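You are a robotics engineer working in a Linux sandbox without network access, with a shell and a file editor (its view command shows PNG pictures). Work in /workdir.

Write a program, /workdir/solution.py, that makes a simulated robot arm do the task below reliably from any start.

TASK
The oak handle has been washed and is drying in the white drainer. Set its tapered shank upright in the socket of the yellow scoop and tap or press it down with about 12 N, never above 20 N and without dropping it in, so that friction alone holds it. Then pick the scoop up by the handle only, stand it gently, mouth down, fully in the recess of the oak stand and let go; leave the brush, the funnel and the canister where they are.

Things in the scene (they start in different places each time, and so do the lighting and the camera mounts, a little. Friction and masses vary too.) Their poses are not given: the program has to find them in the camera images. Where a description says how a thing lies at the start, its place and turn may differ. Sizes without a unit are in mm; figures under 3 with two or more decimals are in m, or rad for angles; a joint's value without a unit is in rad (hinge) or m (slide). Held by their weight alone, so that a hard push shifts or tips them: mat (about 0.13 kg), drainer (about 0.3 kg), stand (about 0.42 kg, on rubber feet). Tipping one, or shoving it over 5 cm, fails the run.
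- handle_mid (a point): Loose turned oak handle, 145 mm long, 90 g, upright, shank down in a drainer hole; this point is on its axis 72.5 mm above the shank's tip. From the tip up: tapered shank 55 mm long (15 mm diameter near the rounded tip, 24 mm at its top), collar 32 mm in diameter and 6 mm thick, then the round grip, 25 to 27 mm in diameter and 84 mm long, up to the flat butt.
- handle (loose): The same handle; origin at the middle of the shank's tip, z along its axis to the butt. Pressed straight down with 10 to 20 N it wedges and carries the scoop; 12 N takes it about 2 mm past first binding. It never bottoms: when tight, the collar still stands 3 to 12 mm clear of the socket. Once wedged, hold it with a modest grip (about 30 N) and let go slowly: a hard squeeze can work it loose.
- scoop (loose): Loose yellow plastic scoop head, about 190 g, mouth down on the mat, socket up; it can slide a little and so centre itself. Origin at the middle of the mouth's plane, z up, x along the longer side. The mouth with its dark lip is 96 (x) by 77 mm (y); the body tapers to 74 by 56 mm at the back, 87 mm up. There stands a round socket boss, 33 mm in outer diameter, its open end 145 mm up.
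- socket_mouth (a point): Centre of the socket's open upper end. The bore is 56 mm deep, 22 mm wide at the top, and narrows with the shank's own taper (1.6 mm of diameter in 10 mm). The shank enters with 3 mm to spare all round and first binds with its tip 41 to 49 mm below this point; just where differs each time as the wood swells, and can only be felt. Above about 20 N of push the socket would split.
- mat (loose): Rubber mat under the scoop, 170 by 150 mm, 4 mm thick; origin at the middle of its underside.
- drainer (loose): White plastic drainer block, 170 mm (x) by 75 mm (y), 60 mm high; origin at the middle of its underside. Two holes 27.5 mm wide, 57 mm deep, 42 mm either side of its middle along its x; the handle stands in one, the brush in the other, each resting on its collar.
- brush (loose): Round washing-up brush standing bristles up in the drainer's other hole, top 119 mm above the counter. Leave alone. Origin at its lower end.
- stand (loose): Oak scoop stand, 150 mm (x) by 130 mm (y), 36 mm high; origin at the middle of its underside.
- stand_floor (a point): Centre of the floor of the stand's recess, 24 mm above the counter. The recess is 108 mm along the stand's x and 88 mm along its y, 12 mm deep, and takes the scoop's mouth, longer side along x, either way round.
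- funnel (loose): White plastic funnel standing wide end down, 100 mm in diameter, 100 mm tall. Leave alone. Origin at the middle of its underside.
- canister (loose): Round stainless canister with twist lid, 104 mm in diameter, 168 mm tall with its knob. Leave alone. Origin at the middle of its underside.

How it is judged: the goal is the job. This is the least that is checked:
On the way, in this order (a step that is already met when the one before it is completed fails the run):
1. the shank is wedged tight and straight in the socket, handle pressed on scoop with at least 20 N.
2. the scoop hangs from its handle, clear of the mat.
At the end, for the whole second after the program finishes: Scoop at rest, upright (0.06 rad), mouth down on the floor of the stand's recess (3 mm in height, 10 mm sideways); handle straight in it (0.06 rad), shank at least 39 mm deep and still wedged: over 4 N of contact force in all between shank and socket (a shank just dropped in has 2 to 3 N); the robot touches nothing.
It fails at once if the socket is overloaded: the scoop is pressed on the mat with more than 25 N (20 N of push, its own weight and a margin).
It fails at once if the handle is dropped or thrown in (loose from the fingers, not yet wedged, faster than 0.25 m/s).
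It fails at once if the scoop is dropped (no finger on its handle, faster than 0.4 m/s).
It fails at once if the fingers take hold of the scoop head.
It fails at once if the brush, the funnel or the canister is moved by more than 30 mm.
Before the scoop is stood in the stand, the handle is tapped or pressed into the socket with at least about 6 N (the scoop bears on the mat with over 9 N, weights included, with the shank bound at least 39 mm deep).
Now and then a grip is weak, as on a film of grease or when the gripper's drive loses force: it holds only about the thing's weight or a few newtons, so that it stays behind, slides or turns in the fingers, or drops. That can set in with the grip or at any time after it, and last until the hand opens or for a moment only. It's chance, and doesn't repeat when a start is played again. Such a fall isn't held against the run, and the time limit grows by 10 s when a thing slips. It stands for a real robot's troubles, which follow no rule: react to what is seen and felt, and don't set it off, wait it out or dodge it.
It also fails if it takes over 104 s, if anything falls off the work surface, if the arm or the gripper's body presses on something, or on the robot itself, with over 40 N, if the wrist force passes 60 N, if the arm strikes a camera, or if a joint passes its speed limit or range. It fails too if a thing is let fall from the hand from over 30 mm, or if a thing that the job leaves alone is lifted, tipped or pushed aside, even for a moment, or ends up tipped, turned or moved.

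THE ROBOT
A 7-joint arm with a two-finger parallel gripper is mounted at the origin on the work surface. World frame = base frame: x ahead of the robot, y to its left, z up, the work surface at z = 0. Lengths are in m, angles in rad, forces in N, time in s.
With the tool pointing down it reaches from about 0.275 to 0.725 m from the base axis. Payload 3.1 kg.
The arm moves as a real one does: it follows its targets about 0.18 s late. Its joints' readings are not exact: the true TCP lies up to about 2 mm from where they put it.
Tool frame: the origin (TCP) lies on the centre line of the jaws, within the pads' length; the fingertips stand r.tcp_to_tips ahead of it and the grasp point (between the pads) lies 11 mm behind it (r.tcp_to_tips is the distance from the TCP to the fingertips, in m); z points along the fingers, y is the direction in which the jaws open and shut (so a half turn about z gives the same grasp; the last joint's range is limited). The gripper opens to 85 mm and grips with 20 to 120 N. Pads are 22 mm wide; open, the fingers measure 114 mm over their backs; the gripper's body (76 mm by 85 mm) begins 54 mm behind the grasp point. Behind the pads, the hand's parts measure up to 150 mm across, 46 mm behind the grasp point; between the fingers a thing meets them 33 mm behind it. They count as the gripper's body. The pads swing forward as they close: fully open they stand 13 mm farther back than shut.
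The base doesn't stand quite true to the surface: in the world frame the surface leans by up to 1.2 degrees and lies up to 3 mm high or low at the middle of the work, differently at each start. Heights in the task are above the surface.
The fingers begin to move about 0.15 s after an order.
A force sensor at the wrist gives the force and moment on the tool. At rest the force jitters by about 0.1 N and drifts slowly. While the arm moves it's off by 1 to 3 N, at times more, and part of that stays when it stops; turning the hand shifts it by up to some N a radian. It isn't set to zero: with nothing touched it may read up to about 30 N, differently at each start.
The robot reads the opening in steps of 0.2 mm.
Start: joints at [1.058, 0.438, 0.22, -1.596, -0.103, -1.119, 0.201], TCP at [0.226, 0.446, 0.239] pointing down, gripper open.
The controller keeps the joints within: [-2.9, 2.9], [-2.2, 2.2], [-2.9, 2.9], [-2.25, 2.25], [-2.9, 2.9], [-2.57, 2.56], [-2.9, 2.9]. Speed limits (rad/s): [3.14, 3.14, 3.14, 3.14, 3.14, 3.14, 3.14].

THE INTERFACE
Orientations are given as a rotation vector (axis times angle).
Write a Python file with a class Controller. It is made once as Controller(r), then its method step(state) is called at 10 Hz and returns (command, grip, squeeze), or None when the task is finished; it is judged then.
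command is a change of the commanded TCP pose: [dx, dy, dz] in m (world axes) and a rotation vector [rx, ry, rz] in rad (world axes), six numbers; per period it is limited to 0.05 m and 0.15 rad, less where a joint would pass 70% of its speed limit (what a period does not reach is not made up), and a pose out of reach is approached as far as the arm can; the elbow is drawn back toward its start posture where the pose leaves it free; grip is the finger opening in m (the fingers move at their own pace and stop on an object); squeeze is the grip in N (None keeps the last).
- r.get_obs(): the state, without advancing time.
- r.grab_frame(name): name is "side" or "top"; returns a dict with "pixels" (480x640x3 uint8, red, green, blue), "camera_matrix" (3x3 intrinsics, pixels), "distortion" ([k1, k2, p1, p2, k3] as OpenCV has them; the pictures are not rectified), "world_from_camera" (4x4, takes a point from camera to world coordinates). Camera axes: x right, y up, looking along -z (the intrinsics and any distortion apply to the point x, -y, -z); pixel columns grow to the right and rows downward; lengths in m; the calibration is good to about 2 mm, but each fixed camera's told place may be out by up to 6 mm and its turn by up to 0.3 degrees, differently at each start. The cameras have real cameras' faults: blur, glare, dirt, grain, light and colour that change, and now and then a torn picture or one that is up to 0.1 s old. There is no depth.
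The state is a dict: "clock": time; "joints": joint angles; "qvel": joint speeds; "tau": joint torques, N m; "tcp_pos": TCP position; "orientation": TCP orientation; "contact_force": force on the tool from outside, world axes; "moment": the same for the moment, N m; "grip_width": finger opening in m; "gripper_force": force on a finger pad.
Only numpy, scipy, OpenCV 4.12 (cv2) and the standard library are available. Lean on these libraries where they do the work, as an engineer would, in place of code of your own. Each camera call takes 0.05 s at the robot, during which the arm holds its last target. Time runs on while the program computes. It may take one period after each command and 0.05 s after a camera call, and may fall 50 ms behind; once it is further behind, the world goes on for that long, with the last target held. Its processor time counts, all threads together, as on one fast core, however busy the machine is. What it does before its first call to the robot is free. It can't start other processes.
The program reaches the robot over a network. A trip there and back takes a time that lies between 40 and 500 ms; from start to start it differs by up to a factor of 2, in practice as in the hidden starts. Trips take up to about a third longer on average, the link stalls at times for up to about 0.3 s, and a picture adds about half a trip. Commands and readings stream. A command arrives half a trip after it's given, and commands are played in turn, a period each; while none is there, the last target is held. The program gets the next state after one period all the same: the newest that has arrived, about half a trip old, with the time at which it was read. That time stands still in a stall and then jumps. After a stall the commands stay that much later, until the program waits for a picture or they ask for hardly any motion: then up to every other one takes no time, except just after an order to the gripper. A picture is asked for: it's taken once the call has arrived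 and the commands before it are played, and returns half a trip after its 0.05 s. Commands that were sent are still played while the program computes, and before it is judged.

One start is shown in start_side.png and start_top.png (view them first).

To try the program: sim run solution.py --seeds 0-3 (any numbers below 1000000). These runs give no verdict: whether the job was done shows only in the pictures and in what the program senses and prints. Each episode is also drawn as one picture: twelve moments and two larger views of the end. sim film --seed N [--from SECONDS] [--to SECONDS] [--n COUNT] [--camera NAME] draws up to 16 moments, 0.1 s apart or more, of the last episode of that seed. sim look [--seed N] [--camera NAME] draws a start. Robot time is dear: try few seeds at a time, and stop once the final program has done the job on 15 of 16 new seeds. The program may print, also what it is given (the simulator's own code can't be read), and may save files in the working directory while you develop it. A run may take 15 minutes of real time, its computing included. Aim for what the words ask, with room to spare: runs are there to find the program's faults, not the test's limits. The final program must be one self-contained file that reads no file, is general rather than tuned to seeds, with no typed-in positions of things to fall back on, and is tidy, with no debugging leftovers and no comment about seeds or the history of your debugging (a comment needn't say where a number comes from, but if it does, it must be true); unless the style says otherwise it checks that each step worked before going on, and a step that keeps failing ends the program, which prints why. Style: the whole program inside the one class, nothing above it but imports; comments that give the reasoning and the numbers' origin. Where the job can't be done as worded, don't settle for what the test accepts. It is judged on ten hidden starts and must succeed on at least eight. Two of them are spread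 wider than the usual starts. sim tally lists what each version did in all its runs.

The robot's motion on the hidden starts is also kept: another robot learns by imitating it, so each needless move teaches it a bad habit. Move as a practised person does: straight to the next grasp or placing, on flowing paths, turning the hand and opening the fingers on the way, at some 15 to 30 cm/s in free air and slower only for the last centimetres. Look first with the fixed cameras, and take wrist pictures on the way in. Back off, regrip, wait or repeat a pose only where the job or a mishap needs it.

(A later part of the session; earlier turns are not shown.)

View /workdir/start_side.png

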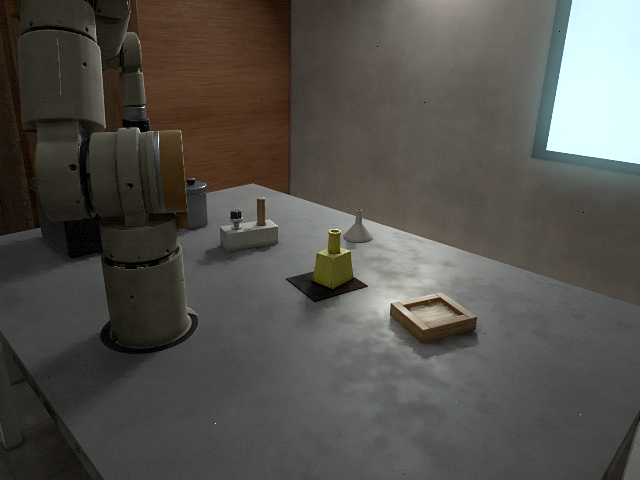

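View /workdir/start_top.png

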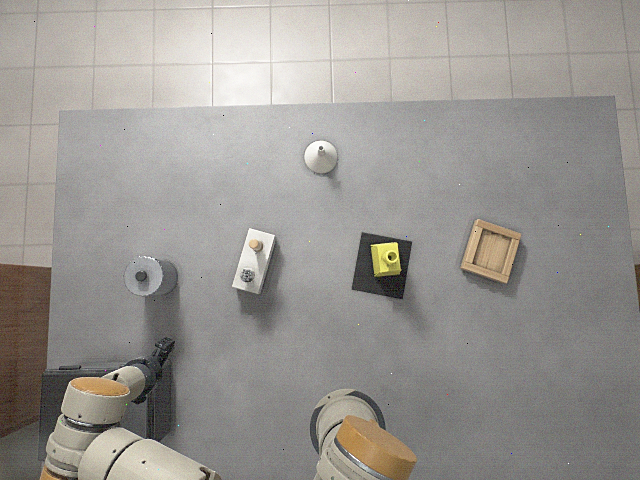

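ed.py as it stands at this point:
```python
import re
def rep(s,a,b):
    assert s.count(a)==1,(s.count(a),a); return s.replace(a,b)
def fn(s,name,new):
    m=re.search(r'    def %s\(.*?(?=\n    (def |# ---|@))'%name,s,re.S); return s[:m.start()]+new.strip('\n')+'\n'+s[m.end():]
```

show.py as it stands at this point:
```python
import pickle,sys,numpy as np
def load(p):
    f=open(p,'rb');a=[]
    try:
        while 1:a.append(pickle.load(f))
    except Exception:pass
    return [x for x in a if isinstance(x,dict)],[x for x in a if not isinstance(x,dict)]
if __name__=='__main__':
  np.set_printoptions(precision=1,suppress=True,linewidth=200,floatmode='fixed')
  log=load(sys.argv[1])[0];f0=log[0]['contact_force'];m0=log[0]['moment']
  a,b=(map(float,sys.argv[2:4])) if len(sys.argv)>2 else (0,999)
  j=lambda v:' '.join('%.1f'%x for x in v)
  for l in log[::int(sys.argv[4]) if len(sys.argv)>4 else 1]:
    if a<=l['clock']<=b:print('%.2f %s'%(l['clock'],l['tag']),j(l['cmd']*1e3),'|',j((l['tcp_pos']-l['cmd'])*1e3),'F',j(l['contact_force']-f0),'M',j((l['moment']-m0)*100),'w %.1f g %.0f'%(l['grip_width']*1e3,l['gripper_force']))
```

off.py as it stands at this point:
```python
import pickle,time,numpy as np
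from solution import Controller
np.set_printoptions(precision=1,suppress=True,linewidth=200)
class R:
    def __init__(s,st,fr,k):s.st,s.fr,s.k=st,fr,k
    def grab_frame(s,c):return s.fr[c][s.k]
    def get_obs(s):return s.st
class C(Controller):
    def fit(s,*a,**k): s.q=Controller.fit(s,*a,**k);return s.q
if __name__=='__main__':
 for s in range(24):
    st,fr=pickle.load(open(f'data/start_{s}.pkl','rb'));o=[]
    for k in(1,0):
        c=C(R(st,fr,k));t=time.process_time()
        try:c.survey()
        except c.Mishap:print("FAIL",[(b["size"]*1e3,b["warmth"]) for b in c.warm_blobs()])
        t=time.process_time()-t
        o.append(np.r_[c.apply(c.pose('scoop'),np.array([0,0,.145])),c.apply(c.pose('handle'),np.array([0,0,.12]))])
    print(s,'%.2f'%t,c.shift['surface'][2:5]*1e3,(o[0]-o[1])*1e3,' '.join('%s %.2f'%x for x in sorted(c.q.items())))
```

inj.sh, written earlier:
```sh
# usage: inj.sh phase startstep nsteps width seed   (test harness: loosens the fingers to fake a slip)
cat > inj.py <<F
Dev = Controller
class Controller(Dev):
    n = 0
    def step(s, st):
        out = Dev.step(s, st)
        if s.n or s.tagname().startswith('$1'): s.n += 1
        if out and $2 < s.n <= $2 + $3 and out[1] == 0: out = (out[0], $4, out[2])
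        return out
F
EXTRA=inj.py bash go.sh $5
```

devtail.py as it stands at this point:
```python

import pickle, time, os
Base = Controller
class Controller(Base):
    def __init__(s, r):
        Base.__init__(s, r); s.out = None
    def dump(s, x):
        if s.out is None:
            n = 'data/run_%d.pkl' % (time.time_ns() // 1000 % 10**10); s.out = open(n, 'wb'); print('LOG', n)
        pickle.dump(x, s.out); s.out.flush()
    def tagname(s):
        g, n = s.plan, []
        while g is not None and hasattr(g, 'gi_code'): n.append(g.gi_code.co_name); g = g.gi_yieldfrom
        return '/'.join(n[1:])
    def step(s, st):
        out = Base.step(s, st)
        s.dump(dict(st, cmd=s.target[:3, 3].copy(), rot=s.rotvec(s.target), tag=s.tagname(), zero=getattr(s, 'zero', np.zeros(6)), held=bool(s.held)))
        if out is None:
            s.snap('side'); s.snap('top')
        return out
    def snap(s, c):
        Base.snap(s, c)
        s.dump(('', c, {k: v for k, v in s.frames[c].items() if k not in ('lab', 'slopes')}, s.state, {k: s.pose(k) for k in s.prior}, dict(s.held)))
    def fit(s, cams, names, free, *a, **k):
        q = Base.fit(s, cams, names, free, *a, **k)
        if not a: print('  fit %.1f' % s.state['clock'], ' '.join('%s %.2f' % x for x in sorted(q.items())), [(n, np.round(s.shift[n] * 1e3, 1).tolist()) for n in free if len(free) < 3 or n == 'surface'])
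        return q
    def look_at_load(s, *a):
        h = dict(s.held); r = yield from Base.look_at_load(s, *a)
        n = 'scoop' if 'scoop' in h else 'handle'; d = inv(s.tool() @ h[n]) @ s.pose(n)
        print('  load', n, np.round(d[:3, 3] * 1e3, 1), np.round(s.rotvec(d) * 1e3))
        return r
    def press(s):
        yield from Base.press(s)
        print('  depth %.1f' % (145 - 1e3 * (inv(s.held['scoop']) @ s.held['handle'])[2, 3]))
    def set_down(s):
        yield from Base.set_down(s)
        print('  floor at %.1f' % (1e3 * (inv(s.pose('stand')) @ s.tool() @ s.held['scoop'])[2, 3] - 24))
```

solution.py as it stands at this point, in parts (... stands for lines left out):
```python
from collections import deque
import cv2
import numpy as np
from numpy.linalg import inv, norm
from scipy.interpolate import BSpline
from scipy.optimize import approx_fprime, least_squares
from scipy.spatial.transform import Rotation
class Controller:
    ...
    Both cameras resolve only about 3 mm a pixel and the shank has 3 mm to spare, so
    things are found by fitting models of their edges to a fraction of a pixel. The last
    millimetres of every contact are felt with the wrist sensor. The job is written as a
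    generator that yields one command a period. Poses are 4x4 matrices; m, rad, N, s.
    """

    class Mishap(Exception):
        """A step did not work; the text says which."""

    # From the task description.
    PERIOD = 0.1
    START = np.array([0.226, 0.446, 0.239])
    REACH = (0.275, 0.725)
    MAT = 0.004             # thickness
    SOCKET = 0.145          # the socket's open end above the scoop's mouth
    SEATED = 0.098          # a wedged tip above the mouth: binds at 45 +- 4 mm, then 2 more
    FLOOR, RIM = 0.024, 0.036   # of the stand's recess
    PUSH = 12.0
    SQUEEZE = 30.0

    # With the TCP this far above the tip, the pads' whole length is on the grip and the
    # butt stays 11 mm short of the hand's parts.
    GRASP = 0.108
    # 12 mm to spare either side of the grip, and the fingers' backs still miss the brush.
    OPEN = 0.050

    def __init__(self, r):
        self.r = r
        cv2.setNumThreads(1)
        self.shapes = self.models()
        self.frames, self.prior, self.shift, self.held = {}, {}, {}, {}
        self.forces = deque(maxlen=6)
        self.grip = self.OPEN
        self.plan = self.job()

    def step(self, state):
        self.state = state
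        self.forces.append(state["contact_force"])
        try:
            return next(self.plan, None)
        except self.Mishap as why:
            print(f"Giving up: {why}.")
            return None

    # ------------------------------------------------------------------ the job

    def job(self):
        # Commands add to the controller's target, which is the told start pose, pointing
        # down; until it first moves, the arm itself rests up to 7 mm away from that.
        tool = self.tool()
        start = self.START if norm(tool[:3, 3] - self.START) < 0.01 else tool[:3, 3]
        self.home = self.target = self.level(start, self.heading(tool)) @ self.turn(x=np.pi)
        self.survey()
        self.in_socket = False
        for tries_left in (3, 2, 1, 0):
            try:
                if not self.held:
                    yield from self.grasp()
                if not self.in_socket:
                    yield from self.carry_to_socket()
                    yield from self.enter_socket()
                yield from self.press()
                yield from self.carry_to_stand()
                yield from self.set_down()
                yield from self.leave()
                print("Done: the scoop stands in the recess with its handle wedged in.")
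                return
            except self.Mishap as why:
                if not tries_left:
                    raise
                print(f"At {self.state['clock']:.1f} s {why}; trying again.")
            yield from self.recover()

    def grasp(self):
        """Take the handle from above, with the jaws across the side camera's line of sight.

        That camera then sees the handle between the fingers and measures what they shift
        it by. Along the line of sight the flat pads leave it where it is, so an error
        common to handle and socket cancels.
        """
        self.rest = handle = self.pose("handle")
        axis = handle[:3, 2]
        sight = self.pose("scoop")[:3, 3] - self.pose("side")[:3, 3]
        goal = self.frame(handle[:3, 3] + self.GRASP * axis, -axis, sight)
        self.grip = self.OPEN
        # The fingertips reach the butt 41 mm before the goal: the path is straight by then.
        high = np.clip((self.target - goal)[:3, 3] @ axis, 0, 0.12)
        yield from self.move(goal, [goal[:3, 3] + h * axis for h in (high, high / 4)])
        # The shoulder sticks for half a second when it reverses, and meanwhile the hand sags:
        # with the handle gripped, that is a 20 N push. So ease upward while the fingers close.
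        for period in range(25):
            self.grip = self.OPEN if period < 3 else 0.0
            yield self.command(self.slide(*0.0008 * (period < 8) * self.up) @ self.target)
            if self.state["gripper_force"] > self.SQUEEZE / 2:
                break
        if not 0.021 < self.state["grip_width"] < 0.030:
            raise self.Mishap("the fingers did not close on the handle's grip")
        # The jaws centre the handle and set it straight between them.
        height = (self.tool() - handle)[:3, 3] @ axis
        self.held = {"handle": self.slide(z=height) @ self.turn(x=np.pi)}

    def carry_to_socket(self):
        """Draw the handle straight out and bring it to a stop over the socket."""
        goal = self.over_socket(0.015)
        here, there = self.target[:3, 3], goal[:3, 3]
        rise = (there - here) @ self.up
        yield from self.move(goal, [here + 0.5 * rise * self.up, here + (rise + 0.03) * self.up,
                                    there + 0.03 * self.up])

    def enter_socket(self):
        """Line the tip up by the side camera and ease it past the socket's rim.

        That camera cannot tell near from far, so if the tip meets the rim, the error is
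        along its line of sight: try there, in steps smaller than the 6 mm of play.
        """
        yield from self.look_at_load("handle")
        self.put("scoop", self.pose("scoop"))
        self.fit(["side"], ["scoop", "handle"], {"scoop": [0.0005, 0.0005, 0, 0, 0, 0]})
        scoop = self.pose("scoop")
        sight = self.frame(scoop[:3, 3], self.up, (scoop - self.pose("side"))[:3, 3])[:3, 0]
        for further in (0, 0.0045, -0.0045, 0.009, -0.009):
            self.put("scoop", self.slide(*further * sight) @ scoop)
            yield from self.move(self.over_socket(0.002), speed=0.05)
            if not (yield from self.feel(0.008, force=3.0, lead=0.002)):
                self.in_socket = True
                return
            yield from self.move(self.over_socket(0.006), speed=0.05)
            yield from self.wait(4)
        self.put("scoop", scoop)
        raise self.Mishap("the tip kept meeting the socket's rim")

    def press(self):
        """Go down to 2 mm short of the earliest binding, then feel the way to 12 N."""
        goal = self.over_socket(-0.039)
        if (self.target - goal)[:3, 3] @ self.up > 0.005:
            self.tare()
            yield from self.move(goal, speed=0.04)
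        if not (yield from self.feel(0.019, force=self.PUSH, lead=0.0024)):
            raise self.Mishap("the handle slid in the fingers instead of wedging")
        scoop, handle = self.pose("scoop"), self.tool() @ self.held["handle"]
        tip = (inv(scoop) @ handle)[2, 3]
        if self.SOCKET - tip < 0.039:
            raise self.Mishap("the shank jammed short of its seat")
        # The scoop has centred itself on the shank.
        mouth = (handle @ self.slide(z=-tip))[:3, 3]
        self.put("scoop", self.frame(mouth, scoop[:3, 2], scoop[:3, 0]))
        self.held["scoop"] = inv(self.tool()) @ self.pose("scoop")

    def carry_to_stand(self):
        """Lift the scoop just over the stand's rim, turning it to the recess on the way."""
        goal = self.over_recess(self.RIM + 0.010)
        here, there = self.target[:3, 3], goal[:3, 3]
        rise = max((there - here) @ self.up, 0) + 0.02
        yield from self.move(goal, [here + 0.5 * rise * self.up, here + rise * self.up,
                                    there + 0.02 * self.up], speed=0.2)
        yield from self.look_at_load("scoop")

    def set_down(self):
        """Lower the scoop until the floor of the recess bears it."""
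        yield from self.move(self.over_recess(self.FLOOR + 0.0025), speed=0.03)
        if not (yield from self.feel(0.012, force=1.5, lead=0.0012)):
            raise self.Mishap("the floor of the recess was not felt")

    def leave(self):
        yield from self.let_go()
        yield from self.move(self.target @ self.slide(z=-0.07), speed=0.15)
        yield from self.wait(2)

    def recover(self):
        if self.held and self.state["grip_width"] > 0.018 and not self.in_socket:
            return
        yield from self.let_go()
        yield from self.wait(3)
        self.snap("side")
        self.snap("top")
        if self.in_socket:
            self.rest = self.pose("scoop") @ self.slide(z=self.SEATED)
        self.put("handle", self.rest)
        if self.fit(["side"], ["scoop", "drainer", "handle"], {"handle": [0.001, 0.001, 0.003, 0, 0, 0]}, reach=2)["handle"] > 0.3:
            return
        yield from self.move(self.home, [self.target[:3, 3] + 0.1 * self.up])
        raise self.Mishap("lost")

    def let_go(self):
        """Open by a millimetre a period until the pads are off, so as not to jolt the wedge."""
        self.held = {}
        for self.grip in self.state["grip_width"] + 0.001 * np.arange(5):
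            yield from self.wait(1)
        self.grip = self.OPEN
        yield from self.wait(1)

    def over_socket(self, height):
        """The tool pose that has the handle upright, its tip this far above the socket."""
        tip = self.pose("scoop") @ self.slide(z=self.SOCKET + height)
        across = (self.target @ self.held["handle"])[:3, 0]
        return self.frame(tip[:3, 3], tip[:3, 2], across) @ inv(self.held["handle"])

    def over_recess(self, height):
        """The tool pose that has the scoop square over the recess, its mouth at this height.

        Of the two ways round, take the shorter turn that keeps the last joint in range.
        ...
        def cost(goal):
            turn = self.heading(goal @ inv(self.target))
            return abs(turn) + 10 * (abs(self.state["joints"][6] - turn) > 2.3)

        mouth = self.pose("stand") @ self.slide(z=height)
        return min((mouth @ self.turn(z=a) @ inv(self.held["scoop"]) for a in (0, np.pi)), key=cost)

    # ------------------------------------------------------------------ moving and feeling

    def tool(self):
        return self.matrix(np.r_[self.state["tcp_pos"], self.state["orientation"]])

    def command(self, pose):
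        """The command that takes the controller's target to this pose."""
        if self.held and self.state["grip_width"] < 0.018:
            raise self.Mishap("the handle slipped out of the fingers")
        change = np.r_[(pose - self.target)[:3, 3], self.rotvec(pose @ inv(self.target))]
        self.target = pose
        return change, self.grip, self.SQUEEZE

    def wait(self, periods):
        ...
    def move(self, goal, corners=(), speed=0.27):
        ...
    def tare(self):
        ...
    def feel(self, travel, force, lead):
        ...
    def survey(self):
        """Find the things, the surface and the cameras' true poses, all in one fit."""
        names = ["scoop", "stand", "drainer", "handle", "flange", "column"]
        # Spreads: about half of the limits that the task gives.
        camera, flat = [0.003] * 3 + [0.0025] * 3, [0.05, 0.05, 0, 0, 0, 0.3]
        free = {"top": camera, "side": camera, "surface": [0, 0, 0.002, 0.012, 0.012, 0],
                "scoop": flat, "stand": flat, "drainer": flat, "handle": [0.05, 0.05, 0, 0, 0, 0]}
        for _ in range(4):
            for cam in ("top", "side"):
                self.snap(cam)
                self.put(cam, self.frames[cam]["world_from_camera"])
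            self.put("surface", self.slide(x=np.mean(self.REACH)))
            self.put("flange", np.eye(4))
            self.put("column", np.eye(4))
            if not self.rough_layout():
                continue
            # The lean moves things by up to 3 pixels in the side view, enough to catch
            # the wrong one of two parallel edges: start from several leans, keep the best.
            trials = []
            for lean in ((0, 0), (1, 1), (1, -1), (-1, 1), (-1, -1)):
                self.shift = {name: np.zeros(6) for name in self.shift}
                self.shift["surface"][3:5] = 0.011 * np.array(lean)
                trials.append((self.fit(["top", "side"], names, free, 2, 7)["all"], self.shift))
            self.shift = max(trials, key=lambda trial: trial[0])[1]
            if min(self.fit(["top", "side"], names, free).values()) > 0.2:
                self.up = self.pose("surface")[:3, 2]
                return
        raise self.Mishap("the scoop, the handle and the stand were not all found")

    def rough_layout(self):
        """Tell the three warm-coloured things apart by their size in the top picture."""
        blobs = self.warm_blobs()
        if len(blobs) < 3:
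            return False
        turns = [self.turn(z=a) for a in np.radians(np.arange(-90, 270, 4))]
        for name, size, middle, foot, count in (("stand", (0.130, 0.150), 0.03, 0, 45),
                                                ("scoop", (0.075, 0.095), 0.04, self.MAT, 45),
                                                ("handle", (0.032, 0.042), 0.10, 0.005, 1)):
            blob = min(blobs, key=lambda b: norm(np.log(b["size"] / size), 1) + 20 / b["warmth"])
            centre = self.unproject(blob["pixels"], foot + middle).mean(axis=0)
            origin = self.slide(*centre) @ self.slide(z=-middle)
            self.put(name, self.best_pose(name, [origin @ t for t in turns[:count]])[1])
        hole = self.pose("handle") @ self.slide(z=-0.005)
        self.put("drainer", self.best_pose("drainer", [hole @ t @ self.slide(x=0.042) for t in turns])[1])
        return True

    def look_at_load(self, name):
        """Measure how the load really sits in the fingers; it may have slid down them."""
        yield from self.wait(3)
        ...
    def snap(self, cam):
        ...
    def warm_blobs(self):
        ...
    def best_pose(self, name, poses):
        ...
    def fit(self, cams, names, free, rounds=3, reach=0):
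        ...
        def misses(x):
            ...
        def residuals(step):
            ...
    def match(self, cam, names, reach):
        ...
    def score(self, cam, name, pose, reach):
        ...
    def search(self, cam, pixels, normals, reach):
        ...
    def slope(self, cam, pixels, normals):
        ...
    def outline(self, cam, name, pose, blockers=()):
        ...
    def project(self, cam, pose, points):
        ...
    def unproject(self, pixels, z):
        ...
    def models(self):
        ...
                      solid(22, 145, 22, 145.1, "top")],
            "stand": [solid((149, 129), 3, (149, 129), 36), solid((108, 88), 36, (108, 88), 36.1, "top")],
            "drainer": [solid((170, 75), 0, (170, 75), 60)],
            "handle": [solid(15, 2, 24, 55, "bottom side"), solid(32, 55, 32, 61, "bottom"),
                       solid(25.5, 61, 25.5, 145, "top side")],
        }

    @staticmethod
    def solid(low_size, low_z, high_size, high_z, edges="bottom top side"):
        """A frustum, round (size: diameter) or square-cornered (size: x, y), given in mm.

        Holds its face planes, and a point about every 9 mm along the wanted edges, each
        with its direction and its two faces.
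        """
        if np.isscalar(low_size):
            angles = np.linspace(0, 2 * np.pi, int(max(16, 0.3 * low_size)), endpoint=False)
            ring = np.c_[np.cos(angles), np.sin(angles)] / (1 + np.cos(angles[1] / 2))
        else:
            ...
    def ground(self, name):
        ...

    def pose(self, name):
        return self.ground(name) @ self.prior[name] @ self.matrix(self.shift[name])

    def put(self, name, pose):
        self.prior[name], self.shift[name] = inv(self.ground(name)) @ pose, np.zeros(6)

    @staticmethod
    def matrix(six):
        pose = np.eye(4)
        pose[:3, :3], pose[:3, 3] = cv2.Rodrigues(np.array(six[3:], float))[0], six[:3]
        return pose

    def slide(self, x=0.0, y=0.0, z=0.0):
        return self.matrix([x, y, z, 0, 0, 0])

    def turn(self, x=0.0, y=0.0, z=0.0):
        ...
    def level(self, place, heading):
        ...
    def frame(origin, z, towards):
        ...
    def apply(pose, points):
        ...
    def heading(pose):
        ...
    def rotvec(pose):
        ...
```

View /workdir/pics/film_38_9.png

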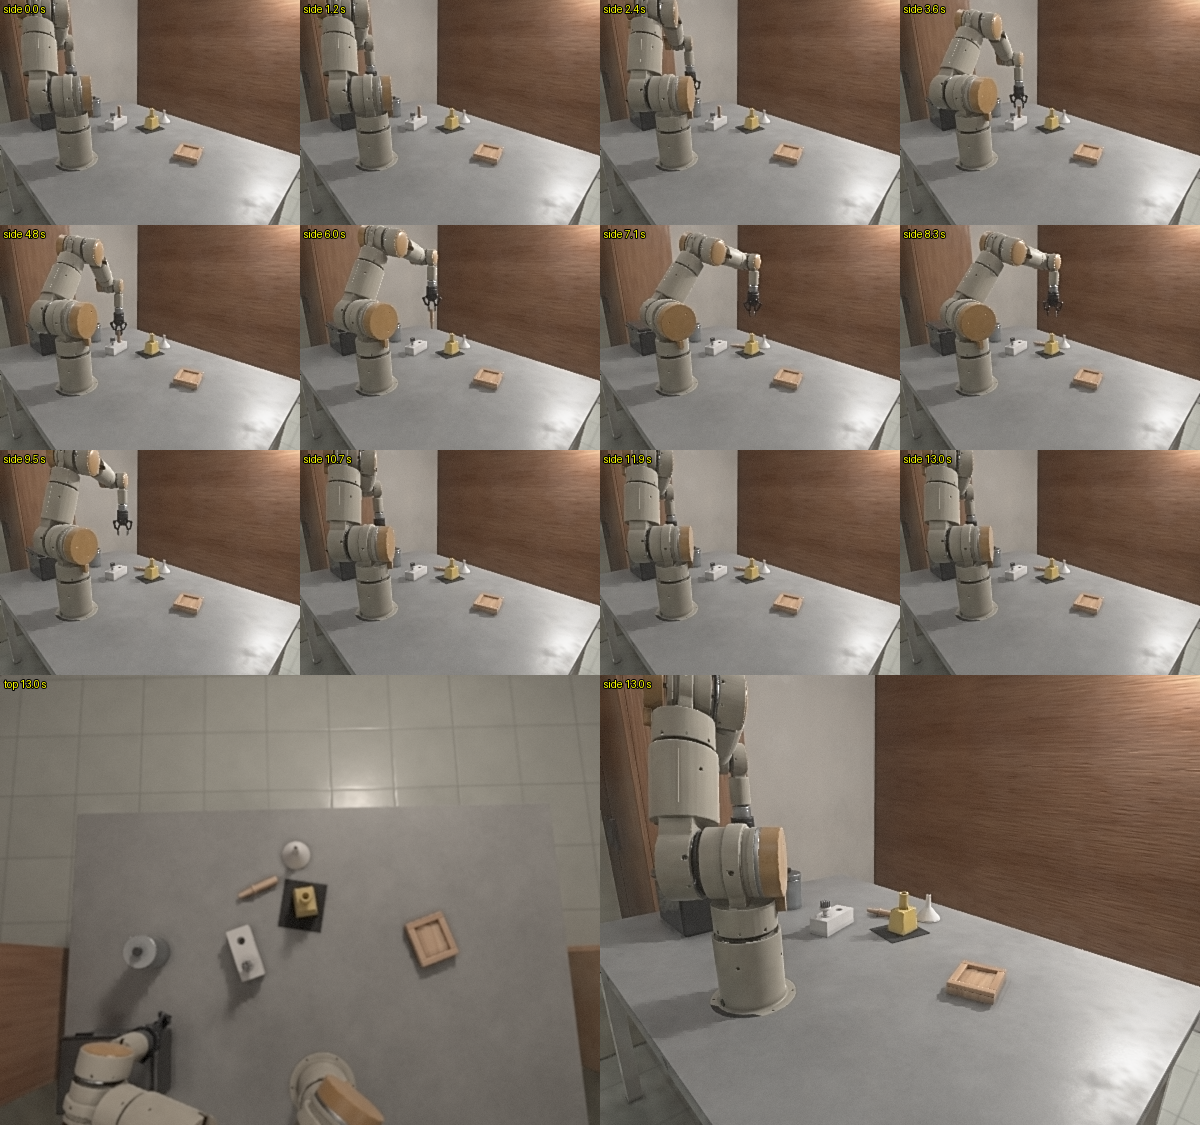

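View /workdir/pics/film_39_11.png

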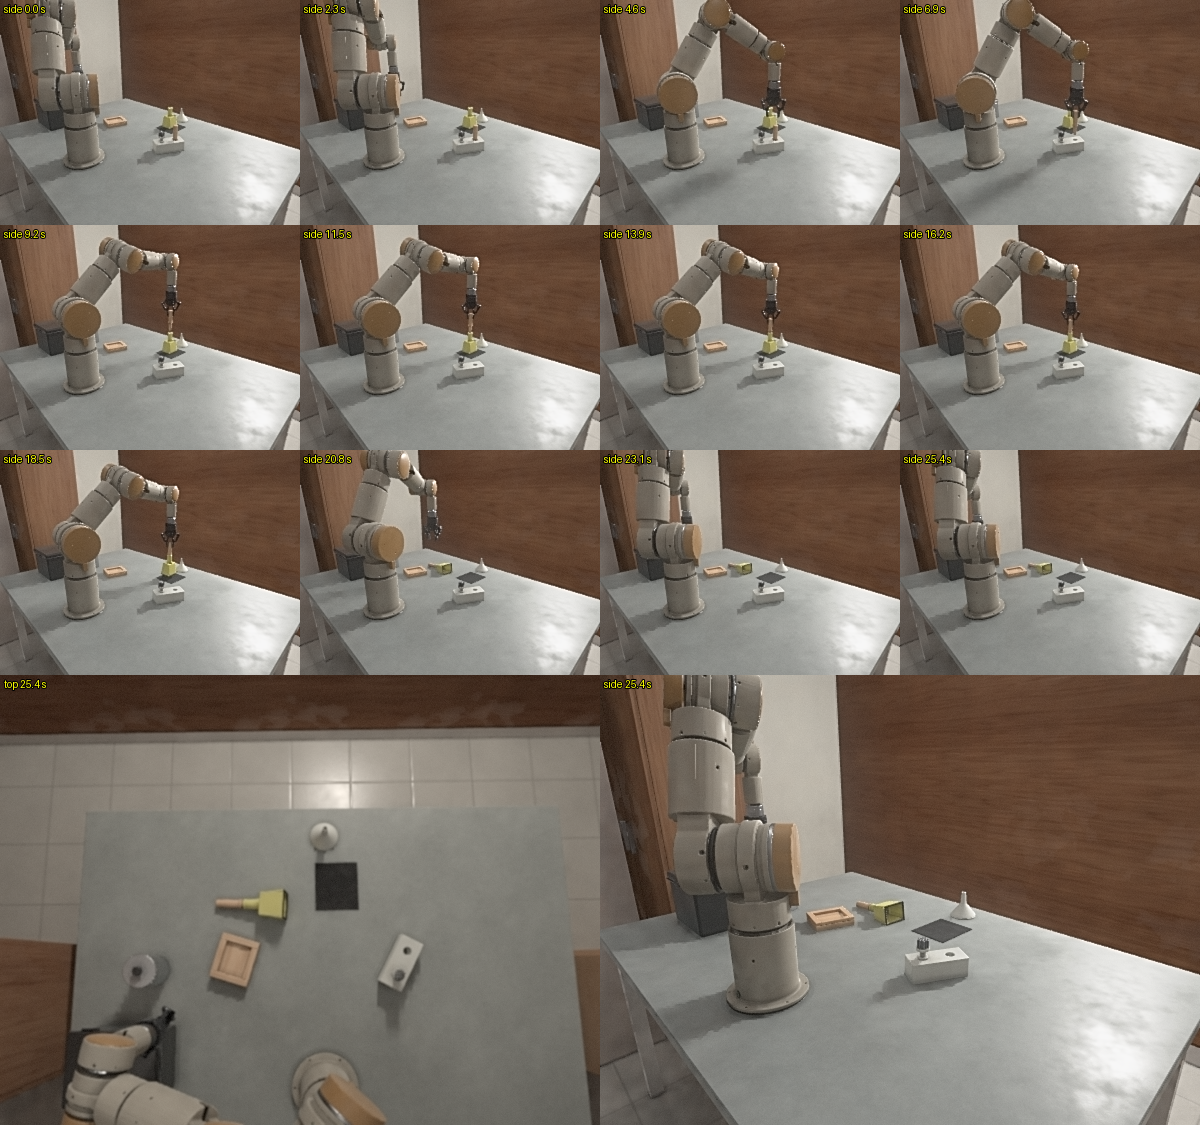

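```bash
cd /workdir; cp data/r9.pkl data/drop9.pkl; cp data/r11.pkl data/drop11.pkl; python3 - <<'E'
from ed import *
s=open('solution.py').read()
a=s.index("    def job(self):"); b=s.index("    def let_go(self):")
s=s[:a]+'''    def job(self):
        # Commands add to the controller's target, which is the told start pose, pointing
        # down; until it first moves, the arm itself rests up to 7 mm away from that.
        tool = self.tool()
        start = self.START if norm(tool[:3, 3] - self.START) < 0.01 else tool[:3, 3]
        self.target = self.frame(start, [0, 0, -1], tool[:3, 0])
        self.lookout = self.slide(z=0.12) @ self.target
        self.survey()
        for tries_left in (3, 2, 1, 0):
            try:
                yield from self.attempt()
                break
            except self.Mishap as why:
                if not tries_left:
                    raise
                print(f"At {self.state['clock']:.1f} s {why}; trying again.")
                self.upset = True
        print("Done: the scoop stands in the recess with its handle wedged in.")

    def attempt(self):
        """Do what is left of the job."""
        if self.upset:
            yield from self.recover()
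            if self.wedged and self.in_recess():
                return
        if not self.held:
            yield from self.grasp_from_above()
        if not self.in_socket:
            yield from self.carry(self.over_socket(0.025), arch=0.025)
            yield from self.enter_socket()
        if not self.wedged:
            yield from self.press()
        yield from self.carry(self.over_recess(self.RIM + 0.015), arch=0.02, speed=0.2)
        yield from self.set_down()
        yield from self.leave()

    def grasp_from_above(self):
        """Take the standing handle with the jaws across the side camera's line of sight.

        That camera then sees the handle between the fingers and measures what they shift
        it by. Along the line of sight the flat pads leave it where it is, so an error
        common to handle and socket cancels.
        """
        grasp = self.pose("handle") @ self.slide(z=self.GRASP)
        yield from self.grasp(self.frame(grasp[:3, 3], -grasp[:3, 2], self.sight(self.pose("scoop"))))

    def grasp(self, goal):
        # The fingertips reach the butt 45 mm before the goal: the path is straight by then.
        aside = norm((inv(goal) @ self.target)[:2, 3]) > 0.008
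        yield from self.move(goal, [goal[:3, 3] - back * goal[:3, 2] for back in (0.12, 0.03) if aside])
        # The shoulder sticks for half a second when it reverses, and meanwhile the hand sags:
        # with the handle gripped, that is a 20 N push. So ease upward while the fingers close.
        for period in range(25):
            self.grip = self.OPEN if period < 3 else 0.0
            yield self.command(self.lifted(self.target, 0.0008 if period < 8 else 0))
            if self.state["gripper_force"] > self.SQUEEZE / 2:
                break
        if not 0.021 < self.state["grip_width"] < 0.030:
            raise self.Mishap("the fingers did not close on the handle's grip")
        self.tare()
        self.held, self.slid = {"handle": inv(self.tool()) @ self.pose("handle")}, 0.0
        if self.wedged:
            self.held["scoop"] = inv(self.tool()) @ self.pose("scoop")

    def carry(self, goal, arch, speed=0.27):
        """Lift straight up, cross over `arch` above the higher end, and sink to the goal."""
        here, there = self.target[:3, 3], goal[:3, 3]
        rise = (max((there - here) @ self.up, 0) + arch) * self.up
        yield from self.move(goal, [here + 0.45 * rise, here + rise, there + arch * self.up], speed)
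        # The arm arrives this much after its target; a picture is always wanted next.
        yield from self.wait(3)

    def enter_socket(self):
        """Line the tip up by the side camera, ease it past the rim and lower the shank to
        2 mm short of the earliest binding.

        The camera cannot tell near from far, so if the tip meets the rim, the error is
        along its line of sight: try there, in steps smaller than the 6 mm of play.
        """
        self.look_at_load("handle")
        scoop = self.pose("scoop")
        away = self.frame(scoop[:3, 3], self.up, self.sight(scoop))[:3, 0]
        for further in (0, 0.0045, -0.0045, 0.009, -0.009):
            self.put("scoop", self.slide(*further * away) @ scoop)
            if further:
                yield from self.move(self.over_socket(0.005), speed=0.02)
            yield from self.move(self.over_socket(0.0015), speed=0.08)
            if not (yield from self.feel(0.0065, force=3.0, lead=0.002)):
                break
            yield from self.move(self.over_socket(0.005))
            yield from self.wait(4)
        else:
            raise self.Mishap("the tip kept meeting the socket's rim")
        self.in_socket = True
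        # A handle that had slid down by now would be rammed into the socket.
        self.look_at_load("handle", steer=False)
        yield from self.move(self.over_socket(-0.039), speed=0.05)

    def press(self):
        """Wedge the shank with 12 N; from then on the scoop is part of the load."""
        if not (yield from self.feel(0.019 + self.slid, force=self.PUSH, lead=0.0024)):
            raise self.Mishap("the handle slid in the fingers instead of wedging")
        scoop, handle = self.pose("scoop"), self.tool() @ self.held["handle"]
        tip = (inv(scoop) @ handle)[2, 3]
        if self.SOCKET - tip < 0.039:
            raise self.Mishap("the shank jammed short of its seat")
        # The scoop has centred itself on the shank.
        self.put("scoop", self.frame((handle @ self.slide(z=-tip))[:3, 3], scoop[:3, 2], scoop[:3, 0]))
        self.held["scoop"] = inv(self.tool()) @ self.pose("scoop")
        self.wedged = True

    def set_down(self):
        """Centre the scoop by the side camera and lower it until the recess's floor bears it."""
        without = self.zero
        # The robot's shoulder can hide the stand; then the scoop's 1.9 N show that it came along.
        if not self.look_at_load("scoop") and (without - self.zero) @ self.up < 1.0:
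            del self.held["scoop"]
            self.in_socket = self.wedged = False
            raise self.Mishap("the scoop came off the handle")
        yield from self.move(self.over_recess(self.FLOOR + 0.0025),
                             [self.over_recess(self.RIM + 0.010)[:3, 3]], speed=0.06)
        if not (yield from self.feel(0.012 + self.slid, force=1.5, lead=0.0012)):
            raise self.Mishap("the floor of the recess was not felt")

    def leave(self):
        """Let go, draw the fingers up off the handle and check the result."""
        yield from self.let_go()
        yield from self.move(self.lifted(self.target, 0.07), speed=0.15)
        if not (self.still_there() and self.in_recess()):
            raise self.Mishap("the scoop is not seen standing in the recess")

'''+s[b:]
s=fn(s,'let_go','''
    def let_go(self):
        """Open by a millimetre a period until the pads are off, so as not to jolt the wedge."""
        held, self.held = self.held, {}
        if held:
            for name in held:
                self.put(name, self.tool() @ held[name])
            for opening in self.state["grip_width"] + 0.001 * np.arange(5):
                self.grip = opening
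                yield from self.wait(1)
        self.grip = self.OPEN
        yield from self.wait(1)
''')
s=rep(s,'''    # ------------------------------------------------------------------ moving and feeling
''','''    def in_recess(self):
        """Whether the scoop stands on the recess's floor; on its rim it is 6 mm higher or more."""
        scoop = inv(self.pose("stand")) @ self.pose("scoop")
        return norm(scoop[:2, 3]) < 0.009 and scoop[2, 3] < self.FLOOR + 0.005 and norm(scoop[:2, 2]) < 0.06

    # ------------------------------------------------------------------ after a mishap

    def recover(self):
        """Find out where handle and scoop are now, and get the handle upright if it fell."""
        if self.in_socket or not self.held:
            yield from self.let_go()
            yield from self.wait(3)
            if self.still_there() and self.pose("handle")[2, 2] > self.UPRIGHT:
                return
        yield from self.find_again()
        if not self.held and self.pose("handle")[2, 2] < self.UPRIGHT:
            yield from self.stand_up()

    def still_there(self):
        """Whether the side camera shows scoop and handle where they last stood."""
        self.snap("side")
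        if not self.refind("scoop", self.pose("scoop")):
            return False
        seated = self.pose("scoop") @ self.slide(z=self.SEATED)
        return self.refind("handle", seated if self.in_socket else self.pose("handle"))

    def find_again(self):
        """Take the arm out of the top camera's way and try each way the things may rest."""
        yield from self.carry(self.lookout, arch=0.03)
        self.snap("top")
        self.snap("side")
        self.settle("stand", [self.pose("stand")], self.FLAT)
        # Oak is redder than the plastic. A toppled scoop lies on a wide or a narrow side.
        blobs = sorted(self.warm_blobs(redness=-1.5), key=lambda blob: blob["warmth"])[-1:]
        rests = [self.slide(z=self.MAT), self.slide(z=self.FLOOR),
                 self.matrix([0, 0, 0.038, 1.67, 0, 0]), self.matrix([0, 0, 0.049, 0, 1.71, 0])]
        self.settle("scoop", [self.spot("scoop", blob, rest, 0.05, 6) for blob in blobs for rest in rests],
                    self.LOOSE)
        if not self.held:
            # In the socket, in the drainer, or lying on its collar and its butt.
            seated = self.pose("scoop") @ self.slide(z=self.SEATED)
            lying = [self.spot("handle", blob, self.matrix([0, 0, 0.018, 0, 1.61, 0]), 0.08, 6)
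                     for blob in self.warm_blobs(without=("scoop", "stand")) if blob["size"][1] > 0.06]
            self.settle("handle", [seated, self.pose("drainer") @ self.slide(-0.042, 0, 0.005), *lying],
                        self.LOOSE[:5])
            self.in_socket = norm((self.pose("handle") - seated)[:3, 3]) < 0.015
            self.wedged = self.wedged and self.in_socket
        if self.pose("scoop")[2, 2] < self.UPRIGHT and not self.wedged:
            raise self.Stuck("the scoop has toppled without its handle, and may not be taken by the head")

    def settle(self, name, guesses, spread):
        """Fit each guess of a thing's pose to both pictures and keep the best."""
        fits = []
        for guess in guesses:
            self.put(name, guess)
            fits.append((self.fit(["top", "side"], [name], {name: spread}, 5, 5)[name], self.pose(name)))
        match, pose = max(fits, key=lambda fit: fit[0], default=(0, None))
        if match < self.SEEN:
            raise self.Mishap(f"the {name} cannot be found")
        self.put(name, pose)

    def stand_up(self):
        """Take the lying handle across its grip, swing it upright and leave it standing: in
        the socket, or with its scoop on the mat. It can then be taken from above as usual."""
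        handle = self.pose("handle")
        yield from self.grasp(self.across_grip(handle))
        # Swung about the line from the base, the wrist stays clear of its limits and of the
        # straight pose where it would spin; so first turn the handle square to that line.
        tangent = np.cross(self.up, self.on_mat[:3, 3])
        tangent *= np.sign(tangent @ handle[:3, 2]) / norm(tangent)
        swing = self.frame([0, 0, 0], self.up, -tangent) @ inv(self.frame([0, 0, 0], handle[:3, 2], self.up))
        upright = swing @ self.target
        upright[:3, 3] = self.on_mat[:3, 3] + 0.32 * self.up
        yield from self.move(self.lifted(self.target, 0.26))
        yield from self.move(upright)
        if self.wedged:
            mouth = (self.target @ self.held["scoop"])[:3, 3]
            yield from self.move(self.lifted(self.slide(*self.on_mat[:3, 3] - mouth) @ self.target, 0.015))
            yield from self.wait(8)
            self.tare()
        else:
            yield from self.carry(self.over_socket(0.025), arch=0.01)
            yield from self.enter_socket()
        if not (yield from self.feel(0.03 + self.slid, force=3.0, lead=0.002)):
            raise self.Mishap("nothing was felt to stand the handle on")
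        yield from self.let_go()
        yield from self.move(self.lifted(self.target, 0.12))
        yield from self.find_again()
        if self.pose("handle")[2, 2] < self.UPRIGHT:
            raise self.Mishap("the handle fell over again")

    def across_grip(self, handle):
        """A tool pose on the lying handle's grip where the open hand has room.

        The hand leans 20 degrees to the butt, which keeps the wrist above the things on
        the surface once the handle is upright.
        """
        axis = handle[:3, 2]
        fingers = self.frame([0, 0, 0], axis, self.up)[:3, :3] @ [-np.cos(0.35), 0, -np.sin(0.35)]
        # The fingertips' faces and backs, the knuckles, and the corners of the gripper's body.
        hand = np.array([[0.011, 0.025, 0.008], [0.011, 0.040, 0.008], [0.018, 0.072, -0.057], [0.038, 0.043, -0.065]])
        hand = np.vstack([hand * [i, j, 1] for i in (-1, 1) for j in (-1, 1)])
        for along in (0.085, 0.105, 0.125):    # nearest to the centre of mass first
            place = handle[:3, 3] + along * axis + 0.002 * self.up
            goal = self.frame(place, fingers, axis * np.sign(axis @ place))
            depths = [(self.apply(inv(self.pose(name)) @ goal, hand) @ solid["normals"].T - solid["offsets"])
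                      for name in ("scoop", "stand", "drainer") for solid in self.shapes[name]]
            if all(d.max(axis=1).min() > 0.003 for d in depths) and self.REACH[0] < norm(place) < self.REACH[1]:
                return goal
        raise self.Stuck("the fallen handle lies where the hand cannot get at it")

    # ------------------------------------------------------------------ moving and feeling
''')
s=rep(s,'''            raise self.Mishap("the handle slipped out''','''            self.held = {}
            raise self.Mishap("the handle slipped out''')
s=rep(s,'''says which."""
''','''says which."""

    class Stuck(Exception):
        """The job cannot be finished, and trying again would not help."""
''')
s=rep(s,'''        except self.Mishap as why:
            print(f"Giving''','''        except (self.Mishap, self.Stuck) as why:
            print(f"Giving''')
s=rep(s,'''        self.plan = self.job()''','''        self.in_socket = self.wedged = self.upset = False
        self.plan = self.job()''')
s=rep(s,'''    OPEN = 0.050
''','''    OPEN = 0.050
    UPRIGHT = 0.9           # cosine of the largest lean that is still taken from above
    # Measured in the pictures: a model matches its thing by 0.35 to 0.65, other places by less than 0.2.
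    SEEN = 0.27
    # How far a guessed pose may be out, along and about its axes: flat on the surface, or fallen.
    FLAT = (0.05, 0.05, 0, 0, 0, 0.3)
    LOOSE = (0.01, 0.01, 0.01, 0.1, 0.1, 0.1)
''')
s=rep(s,"camera, flat = [0.003] * 3 + [0.0025] * 3, [0.05, 0.05, 0, 0, 0, 0.3]","camera = [0.003] * 3 + [0.0025] * 3")
s=rep(s,'"scoop": flat, "stand": flat, "drainer": flat, "handle": [0.05, 0.05, 0, 0, 0, 0]}','"scoop": self.FLAT, "stand": self.FLAT, "drainer": self.FLAT, "handle": self.FLAT[:2]}')
s=rep(s,'self.up = self.pose("surface")[:3, 2]','self.up, self.on_mat = self.pose("surface")[:3, 2], self.pose("scoop")')
s=fn(s,'rough_layout','''
    def rough_layout(self):
        """Tell the three warm-coloured things apart by their size in the top picture."""
        blobs = self.warm_blobs()
        if len(blobs) < 3:
            return False
        for name, size, foot, middle in (("stand", (0.130, 0.150), 0, 0.03),
                                         ("scoop", (0.075, 0.095), self.MAT, 0.04),
                                         ("handle", (0.032, 0.042), 0.005, 0.10)):
            blob = min(blobs, key=lambda b: norm(np.log(b["size"] / size), 1) + 20 / b["warmth"])
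            self.put(name, self.spot(name, blob, self.slide(z=foot), middle, 2))
        hole = self.pose("handle") @ self.slide(z=-0.005)
        self.put("drainer", self.best_turn("drainer", hole[:3, 3], self.slide(x=0.042), 2))
        return True
''')
s=fn(s,'best_pose','''
    def spot(self, name, blob, rest, middle, reach):
        """A rough pose for a thing resting as `rest` does, with the point `middle` up its
        axis at the centre of the blob."""
        pivot = (rest @ self.slide(z=middle))[:3, 3]
        centre = self.unproject(blob["pixels"], pivot[2]).mean(axis=0)
        return self.best_turn(name, centre, self.slide(*-pivot) @ rest, reach)

    def best_turn(self, name, centre, offset, reach):
        """The pose, turned about the vertical at `centre` and nudged by up to `reach` pixels,
        that best matches the top picture."""
        poses = [self.matrix([*centre, 0, 0, angle]) @ offset for angle in np.radians(np.arange(0, 360, 4))]
        (_, nudge), pose = max(((self.score("top", name, pose, reach), pose) for pose in poses),
                               key=lambda pair: pair[0][0])
        nudged = self.unproject(self.project("top", np.eye(4), centre[None]) + nudge, centre[2])[0]
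        return self.slide(*nudged - centre) @ pose
''')
s=fn(s,'look_at_load','''
    def look_at_load(self, name, steer=True):
        """Measure whether the load has slid down the fingers and, to steer by, how it sits
        sideways. If it cannot be made out, the grasp's own geometry stands: False."""
        for _ in range(2):    # a picture may be torn
            self.snap("side")
            self.tare()
            expected = self.tool() @ self.held[name]
            guess = max((self.lifted(expected, -drop) for drop in np.arange(0, 0.045, 0.002)),
                        key=lambda pose: self.score("side", name, pose, 1)[0])
            if self.refind(name, guess):
                # Unless it has clearly slid, the arm knows its height better than the camera.
                drop = (expected - self.pose(name))[:3, 3] @ self.up
                slid = drop if drop > 0.003 else 0.0
                seen = self.lifted(self.lifted(self.pose(name), drop) if steer else expected, -slid)
                change = inv(self.tool()) @ seen @ inv(self.held[name])
                self.held = {part: change @ pose for part, pose in self.held.items()}
                self.slid += slid
                return True
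        return False

    def refind(self, name, guess):
        """Refine a pose in the side picture, keeping its distance; False if it is not there."""
        ray = self.sight(guess)
        if name == "handle":    # round, so its x axis is free to be the one it is seen to lean about
            guess, spread = self.frame(guess[:3, 3], guess[:3, 2], ray), (0, 0.002, 0.005, 0.005)
        else:
            spread = (0.002, 0.002, 0.005, 0, 0, 0.03)
        self.put(name, guess)
        seen = self.fit(["side"], [name], {name: spread}, reach=2)[name] > self.SEEN
        further = (self.pose(name) - guess)[:2, 3] @ ray[:2] / (ray[:2] @ ray[:2])
        self.put(name, self.slide(*-further * ray) @ self.pose(name) if seen else guess)
        return seen

    def sight(self, pose):
        return (pose - self.pose("side"))[:3, 3]
''')
s=fn(s,'level','''
    def lifted(self, pose, height):
        return self.slide(*height * self.up) @ pose
''')
s=rep(s,"self.heading(goal @ inv(self.target))","self.rotvec(goal @ inv(self.target))[2]")
s=rep(s,'''    @staticmethod
    def heading(pose):
        return np.arctan2(pose[1, 0], pose[0, 0])

''','')
open('solution.py','w').write(s)
d=open('devtail.py').read()
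a=d.index("    def fit(s");b=d.index("    def press(s")
d=d[:a]+'''    def fit(s, cams, names, free, *a, **k):
        s.q = Base.fit(s, cams, names, free, *a, **k); s.qs = getattr(s, 'qs', []) + [round(float(s.q['all']), 2)]
        return s.q
    def survey(s):
        Base.survey(s); print('  survey', ' '.join('%s %.2f' % x for x in sorted(s.q.items())))
    def settle(s, n, *a):
        s.qs = []
        try: Base.settle(s, n, *a)
        finally: print('  settle', n, s.qs, np.round((inv(s.pose('surface')) @ s.pose(n))[:3, 2:].T, 3).tolist())
    def still_there(s):
        s.qs = []; r = Base.still_there(s); print('  still', r, s.qs, np.round((inv(s.pose('stand')) @ s.pose('scoop'))[:3, 3] * 1e3, 1)); return r
    def look_at_load(s, n, **k):
        h = dict(s.held); s.qs = []; r = Base.look_at_load(s, n, **k)
        d = inv(s.tool() @ h[n]) @ s.pose(n); e = s.tool() @ h[n]
        print('  load', n, s.qs, np.round((s.pose(n) - e)[:3, 3] * 1e3, 1), np.round(s.rotvec(d)[2] * 1e3) if n == 'scoop' else np.round(d[:2, 2] * 1e3))
        return r
'''+d[b:]
d=d.replace("return '/'.join(n[1:])","return '/'.join(n[2:]).replace('carry', 'carry_to_stand' if s.wedged else 'carry_to_socket')")
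open('devtail.py','w').write(d)
E
cat > summ.py <<'E'
import sys,itertools,numpy as np
from show import load
log=load(sys.argv[1])[0];f0=log[0]['contact_force'];o=[]
for tag,g in itertools.groupby(log,key=lambda l:l['tag'].split('/')[0]):
    g=list(g);F=np.array([l['contact_force']-f0 for l in g]);w=[l['grip_width']*1e3 for l in g if l['held']] or [25.3];gf=[l['gripper_force'] for l in g if l['held']] or [30]
    if tag:o.append('%s@%.1f %.0fN'%(tag,g[0]['clock'],np.linalg.norm(F,axis=1).max())+(' [w %.1f-%.1f g %.0f]'%(min(w),max(w),min(gf)) if max(w)-min(w)>.1 or min(gf)<26 else ''))
print('   ',', '.join(o))
E
OMP_NUM_THREADS=1 python3 off.py | cut -c1-80;  bash inj.sh carry_to_socket 11 4 0.03 9; bash inj.sh carry_to_stand 9 4 0.03 11
```

```text
0 0.75 [ 0.1 12.3  1. ] [-0.1 -0.   0.  -0.1 -0.   0. ] all 0.57 column 0.57 dra
1 0.70 [-0.3  1.5 15. ] [ 0.  -0.   0.  -0.  -0.1  0. ] all 0.59 column 0.62 dra
2 0.74 [-0.1 13.4 -4.1] [ 0.  -0.   0.  -0.1 -0.1 -0. ] all 0.59 column 0.57 dra
3 0.73 [ -3.9   1.5 -17.6] [-0.  0. -0. -0.  0. -0.] all 0.57 column 0.51 draine
4 0.72 [ 0.9 -1.1 13.6] [-0.1 -0.   0.1 -0.1  0.2  0. ] all 0.57 column 0.50 dra
5 0.75 [-2.3 16.1  5.5] [-0.3 -0.3 -0.1 -0.3 -0.2  1.5] all 0.52 column 0.61 dra
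6 0.72 [ 2.2  1.8 11.9] [-0.  -0.1 -0.1  0.2  0.  -0.1] all 0.55 column 0.34 dra
7 0.68 [-0.9 15.8 -7.3] [-0.   0.   0.1  0.  -0.   0. ] all 0.56 column 0.61 dra
8 0.65 [-1.  -2.4  7.9] [-0.1  0.1  0.  -0.2  0.1  0. ] all 0.52 column 0.58 dra
9 0.72 [ 0.5 -1.3 17.1] [ 0.1 -0.  -0.2  0.5 -0.2 -0.3] all 0.55 column 0.61 dra
10 0.69 [ 0.2  8.9 15.7] [-0.3  0.  -0.1 -0.2  0.1 -0.1] all 0.54 column 0.34 dr
11 0.69 [-3.  -9.  -9.2] [ 0.1  0.5 -0.3  0.1  0.3 -0.2] all 0.50 column 0.54 dr
12 0.68 [-0.3 -9.3 -9.2] [ 0.3 -0.  -0.2  0.3 -0.1 -0. ] all 0.56 column 0.60 dr
13 0.73 [-1.8  5.4 12.2] [0.2 0.  0.1 0.3 0.1 0.1] all 0.56 column 0.60 drainer 
14 0.70 [-0.4 -6.2 -9.1] [ 0.1  0.1 -0.  -0.   0.1 -0.1] all 0.54 column 0.52 dr
15 0.79 [-3.8 17.3 -2. ] [-0.  0.  0. -0.  0.  0.] all 0.57 column 0.47 drainer 
16 0.69 [ 2.4 -9.1  0.8] [-0.1 -0.1  0.1 -0.3 -0.2  0.2] all 0.56 column 0.60 dr
17 0.75 [-0.3 13.  -4.3] [-0.2 -0.3 -0.1 -0.1 -0.3 -0.1] all 0.52 column 0.41 dr
18 0.75 [  0.    8.9 -10.9] [-0.   0.2 -0.1  0.2 -0.1 -0.3] all 0.55 column 0.62
19 0.70 [-1.5 10.  -8.3] [ 0.   0.  -0.1  0.  -0.  -0. ] all 0.61 column 0.61 dr
20 0.80 [  0.6 -12.9 -10.1] [-0.1  0.   0.   0.   0.1 -0.1] all 0.58 column 0.52
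21 0.70 [ 1.1 -5.4 16.2] [0.  0.2 0.  0.1 0.2 0.1] all 0.52 column 0.42 drainer 
22 0.76 [-1.  -6.   6.6] [-0.  -0.  -0.  -0.1 -0.1 -0. ] all 0.55 column 0.56 dr
23 0.70 [ 0.9 -9.5 -4.2] [ 0.4 -0.3 -0.1  0.3 -0.5 -0.3] all 0.57 column 0.54 dr
seed 9: stopped at 11.45 s: the program stopped with an error, or used up its computing time (11.45 s, 0.82 s of it while the program computed)
  peaks (forces smoothed over 0.04 s; joint_speed as a share of its limit): {'wrist_N': 2.46, 'joint_speed': 0.22}
    Traceback (most recent call last):
      File "/workdir/dev.py", line 775, in step
        out = Dev.step(s, st)
      File "/workdir/dev.py", line 741, in step
        out = Base.step(s, st)
      File "/workdir/dev.py", line 63, in step
        return next(self.plan, None)
      File "/workdir/dev.py", line 80, in job
        yield from self.attempt()
      File "/workdir/dev.py", line 92, in attempt
        yield from self.recover()
      File "/workdir/dev.py", line 245, in recover
        yield from self.find_again()
      File "/workdir/dev.py", line 264, in find_again
        blobs = sorted(self.warm_blobs(redness=-1.5), key=lambda blob: blob["warmth"])[-1:]
                       ~~~~~~~~~~~~~~~^^^^^^^^^^^^^^
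    TypeError: Controller.warm_blobs() got an unexpected keyword argument 'redness'
      survey all 0.55 column 0.61 drainer 0.50 flange 0.71 handle 0.49 scoop 0.54 stand 0.58
    At 6.5 s the handle slipped out of the fingers; trying again.
      still False [0.54, 0.12] [-265.  -353.5    3.7]
      settle stand [0.58] [[-0.0, -0.0, 1.0], [-0.031, -0.379, 0.0]]
seed 9 drawn, picture: /workdir/pics/film_40_9.png
    grasp_from_above@0.0 2N, carry_to_socket@4.5 3N [w 25.3-30.0 g 0], recover@6.5 2N
seed 11: stopped at 23.59 s: the program stopped with an error, or used up its computing time (23.59 s, 0.76 s of it while the program computed)
  peaks (forces smoothed over 0.04 s; joint_speed as a share of its limit): {'wrist_N': 12.15, 'joint_speed': 0.23}
    Traceback (most recent call last):
      File "/workdir/dev.py", line 775, in step
        out = Dev.step(s, st)
      File "/workdir/dev.py", line 741, in step
        out = Base.step(s, st)
      File "/workdir/dev.py", line 63, in step
        return next(self.plan, None)
      File "/workdir/dev.py", line 80, in job
        yield from self.attempt()
      File "/workdir/dev.py", line 92, in attempt
        yield from self.recover()
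      File "/workdir/dev.py", line 245, in recover
        yield from self.find_again()
      File "/workdir/dev.py", line 264, in find_again
        blobs = sorted(self.warm_blobs(redness=-1.5), key=lambda blob: blob["warmth"])[-1:]
                       ~~~~~~~~~~~~~~~^^^^^^^^^^^^^^
    TypeError: Controller.warm_blobs() got an unexpected keyword argument 'redness'
      survey all 0.53 column 0.56 drainer 0.47 flange 0.72 handle 0.61 scoop 0.47 stand 0.57
      load handle [0.54] [-0.3  0.3  0.8] [0. 0.]
      load handle [0.56] [-0.2  0.2  1.4] [-0. -1.]
      depth 49.6
    At 19.4 s the handle slipped out of the fingers; trying again.
      still False [0.08] [ 338.3 -245.2    4. ]
      settle stand [0.52] [[0.0, 0.0, 1.0], [-0.088, 0.297, 0.0]]
seed 11 drawn, picture: /workdir/pics/film_41_11.png
    grasp_from_above@0.0 2N, carry_to_socket@6.0 3N, enter_socket@8.8 2N, press@12.9 12N, carry_to_stand@17.6 12N [w 25.3-30.0 g 0], recover@19.4 3N
```

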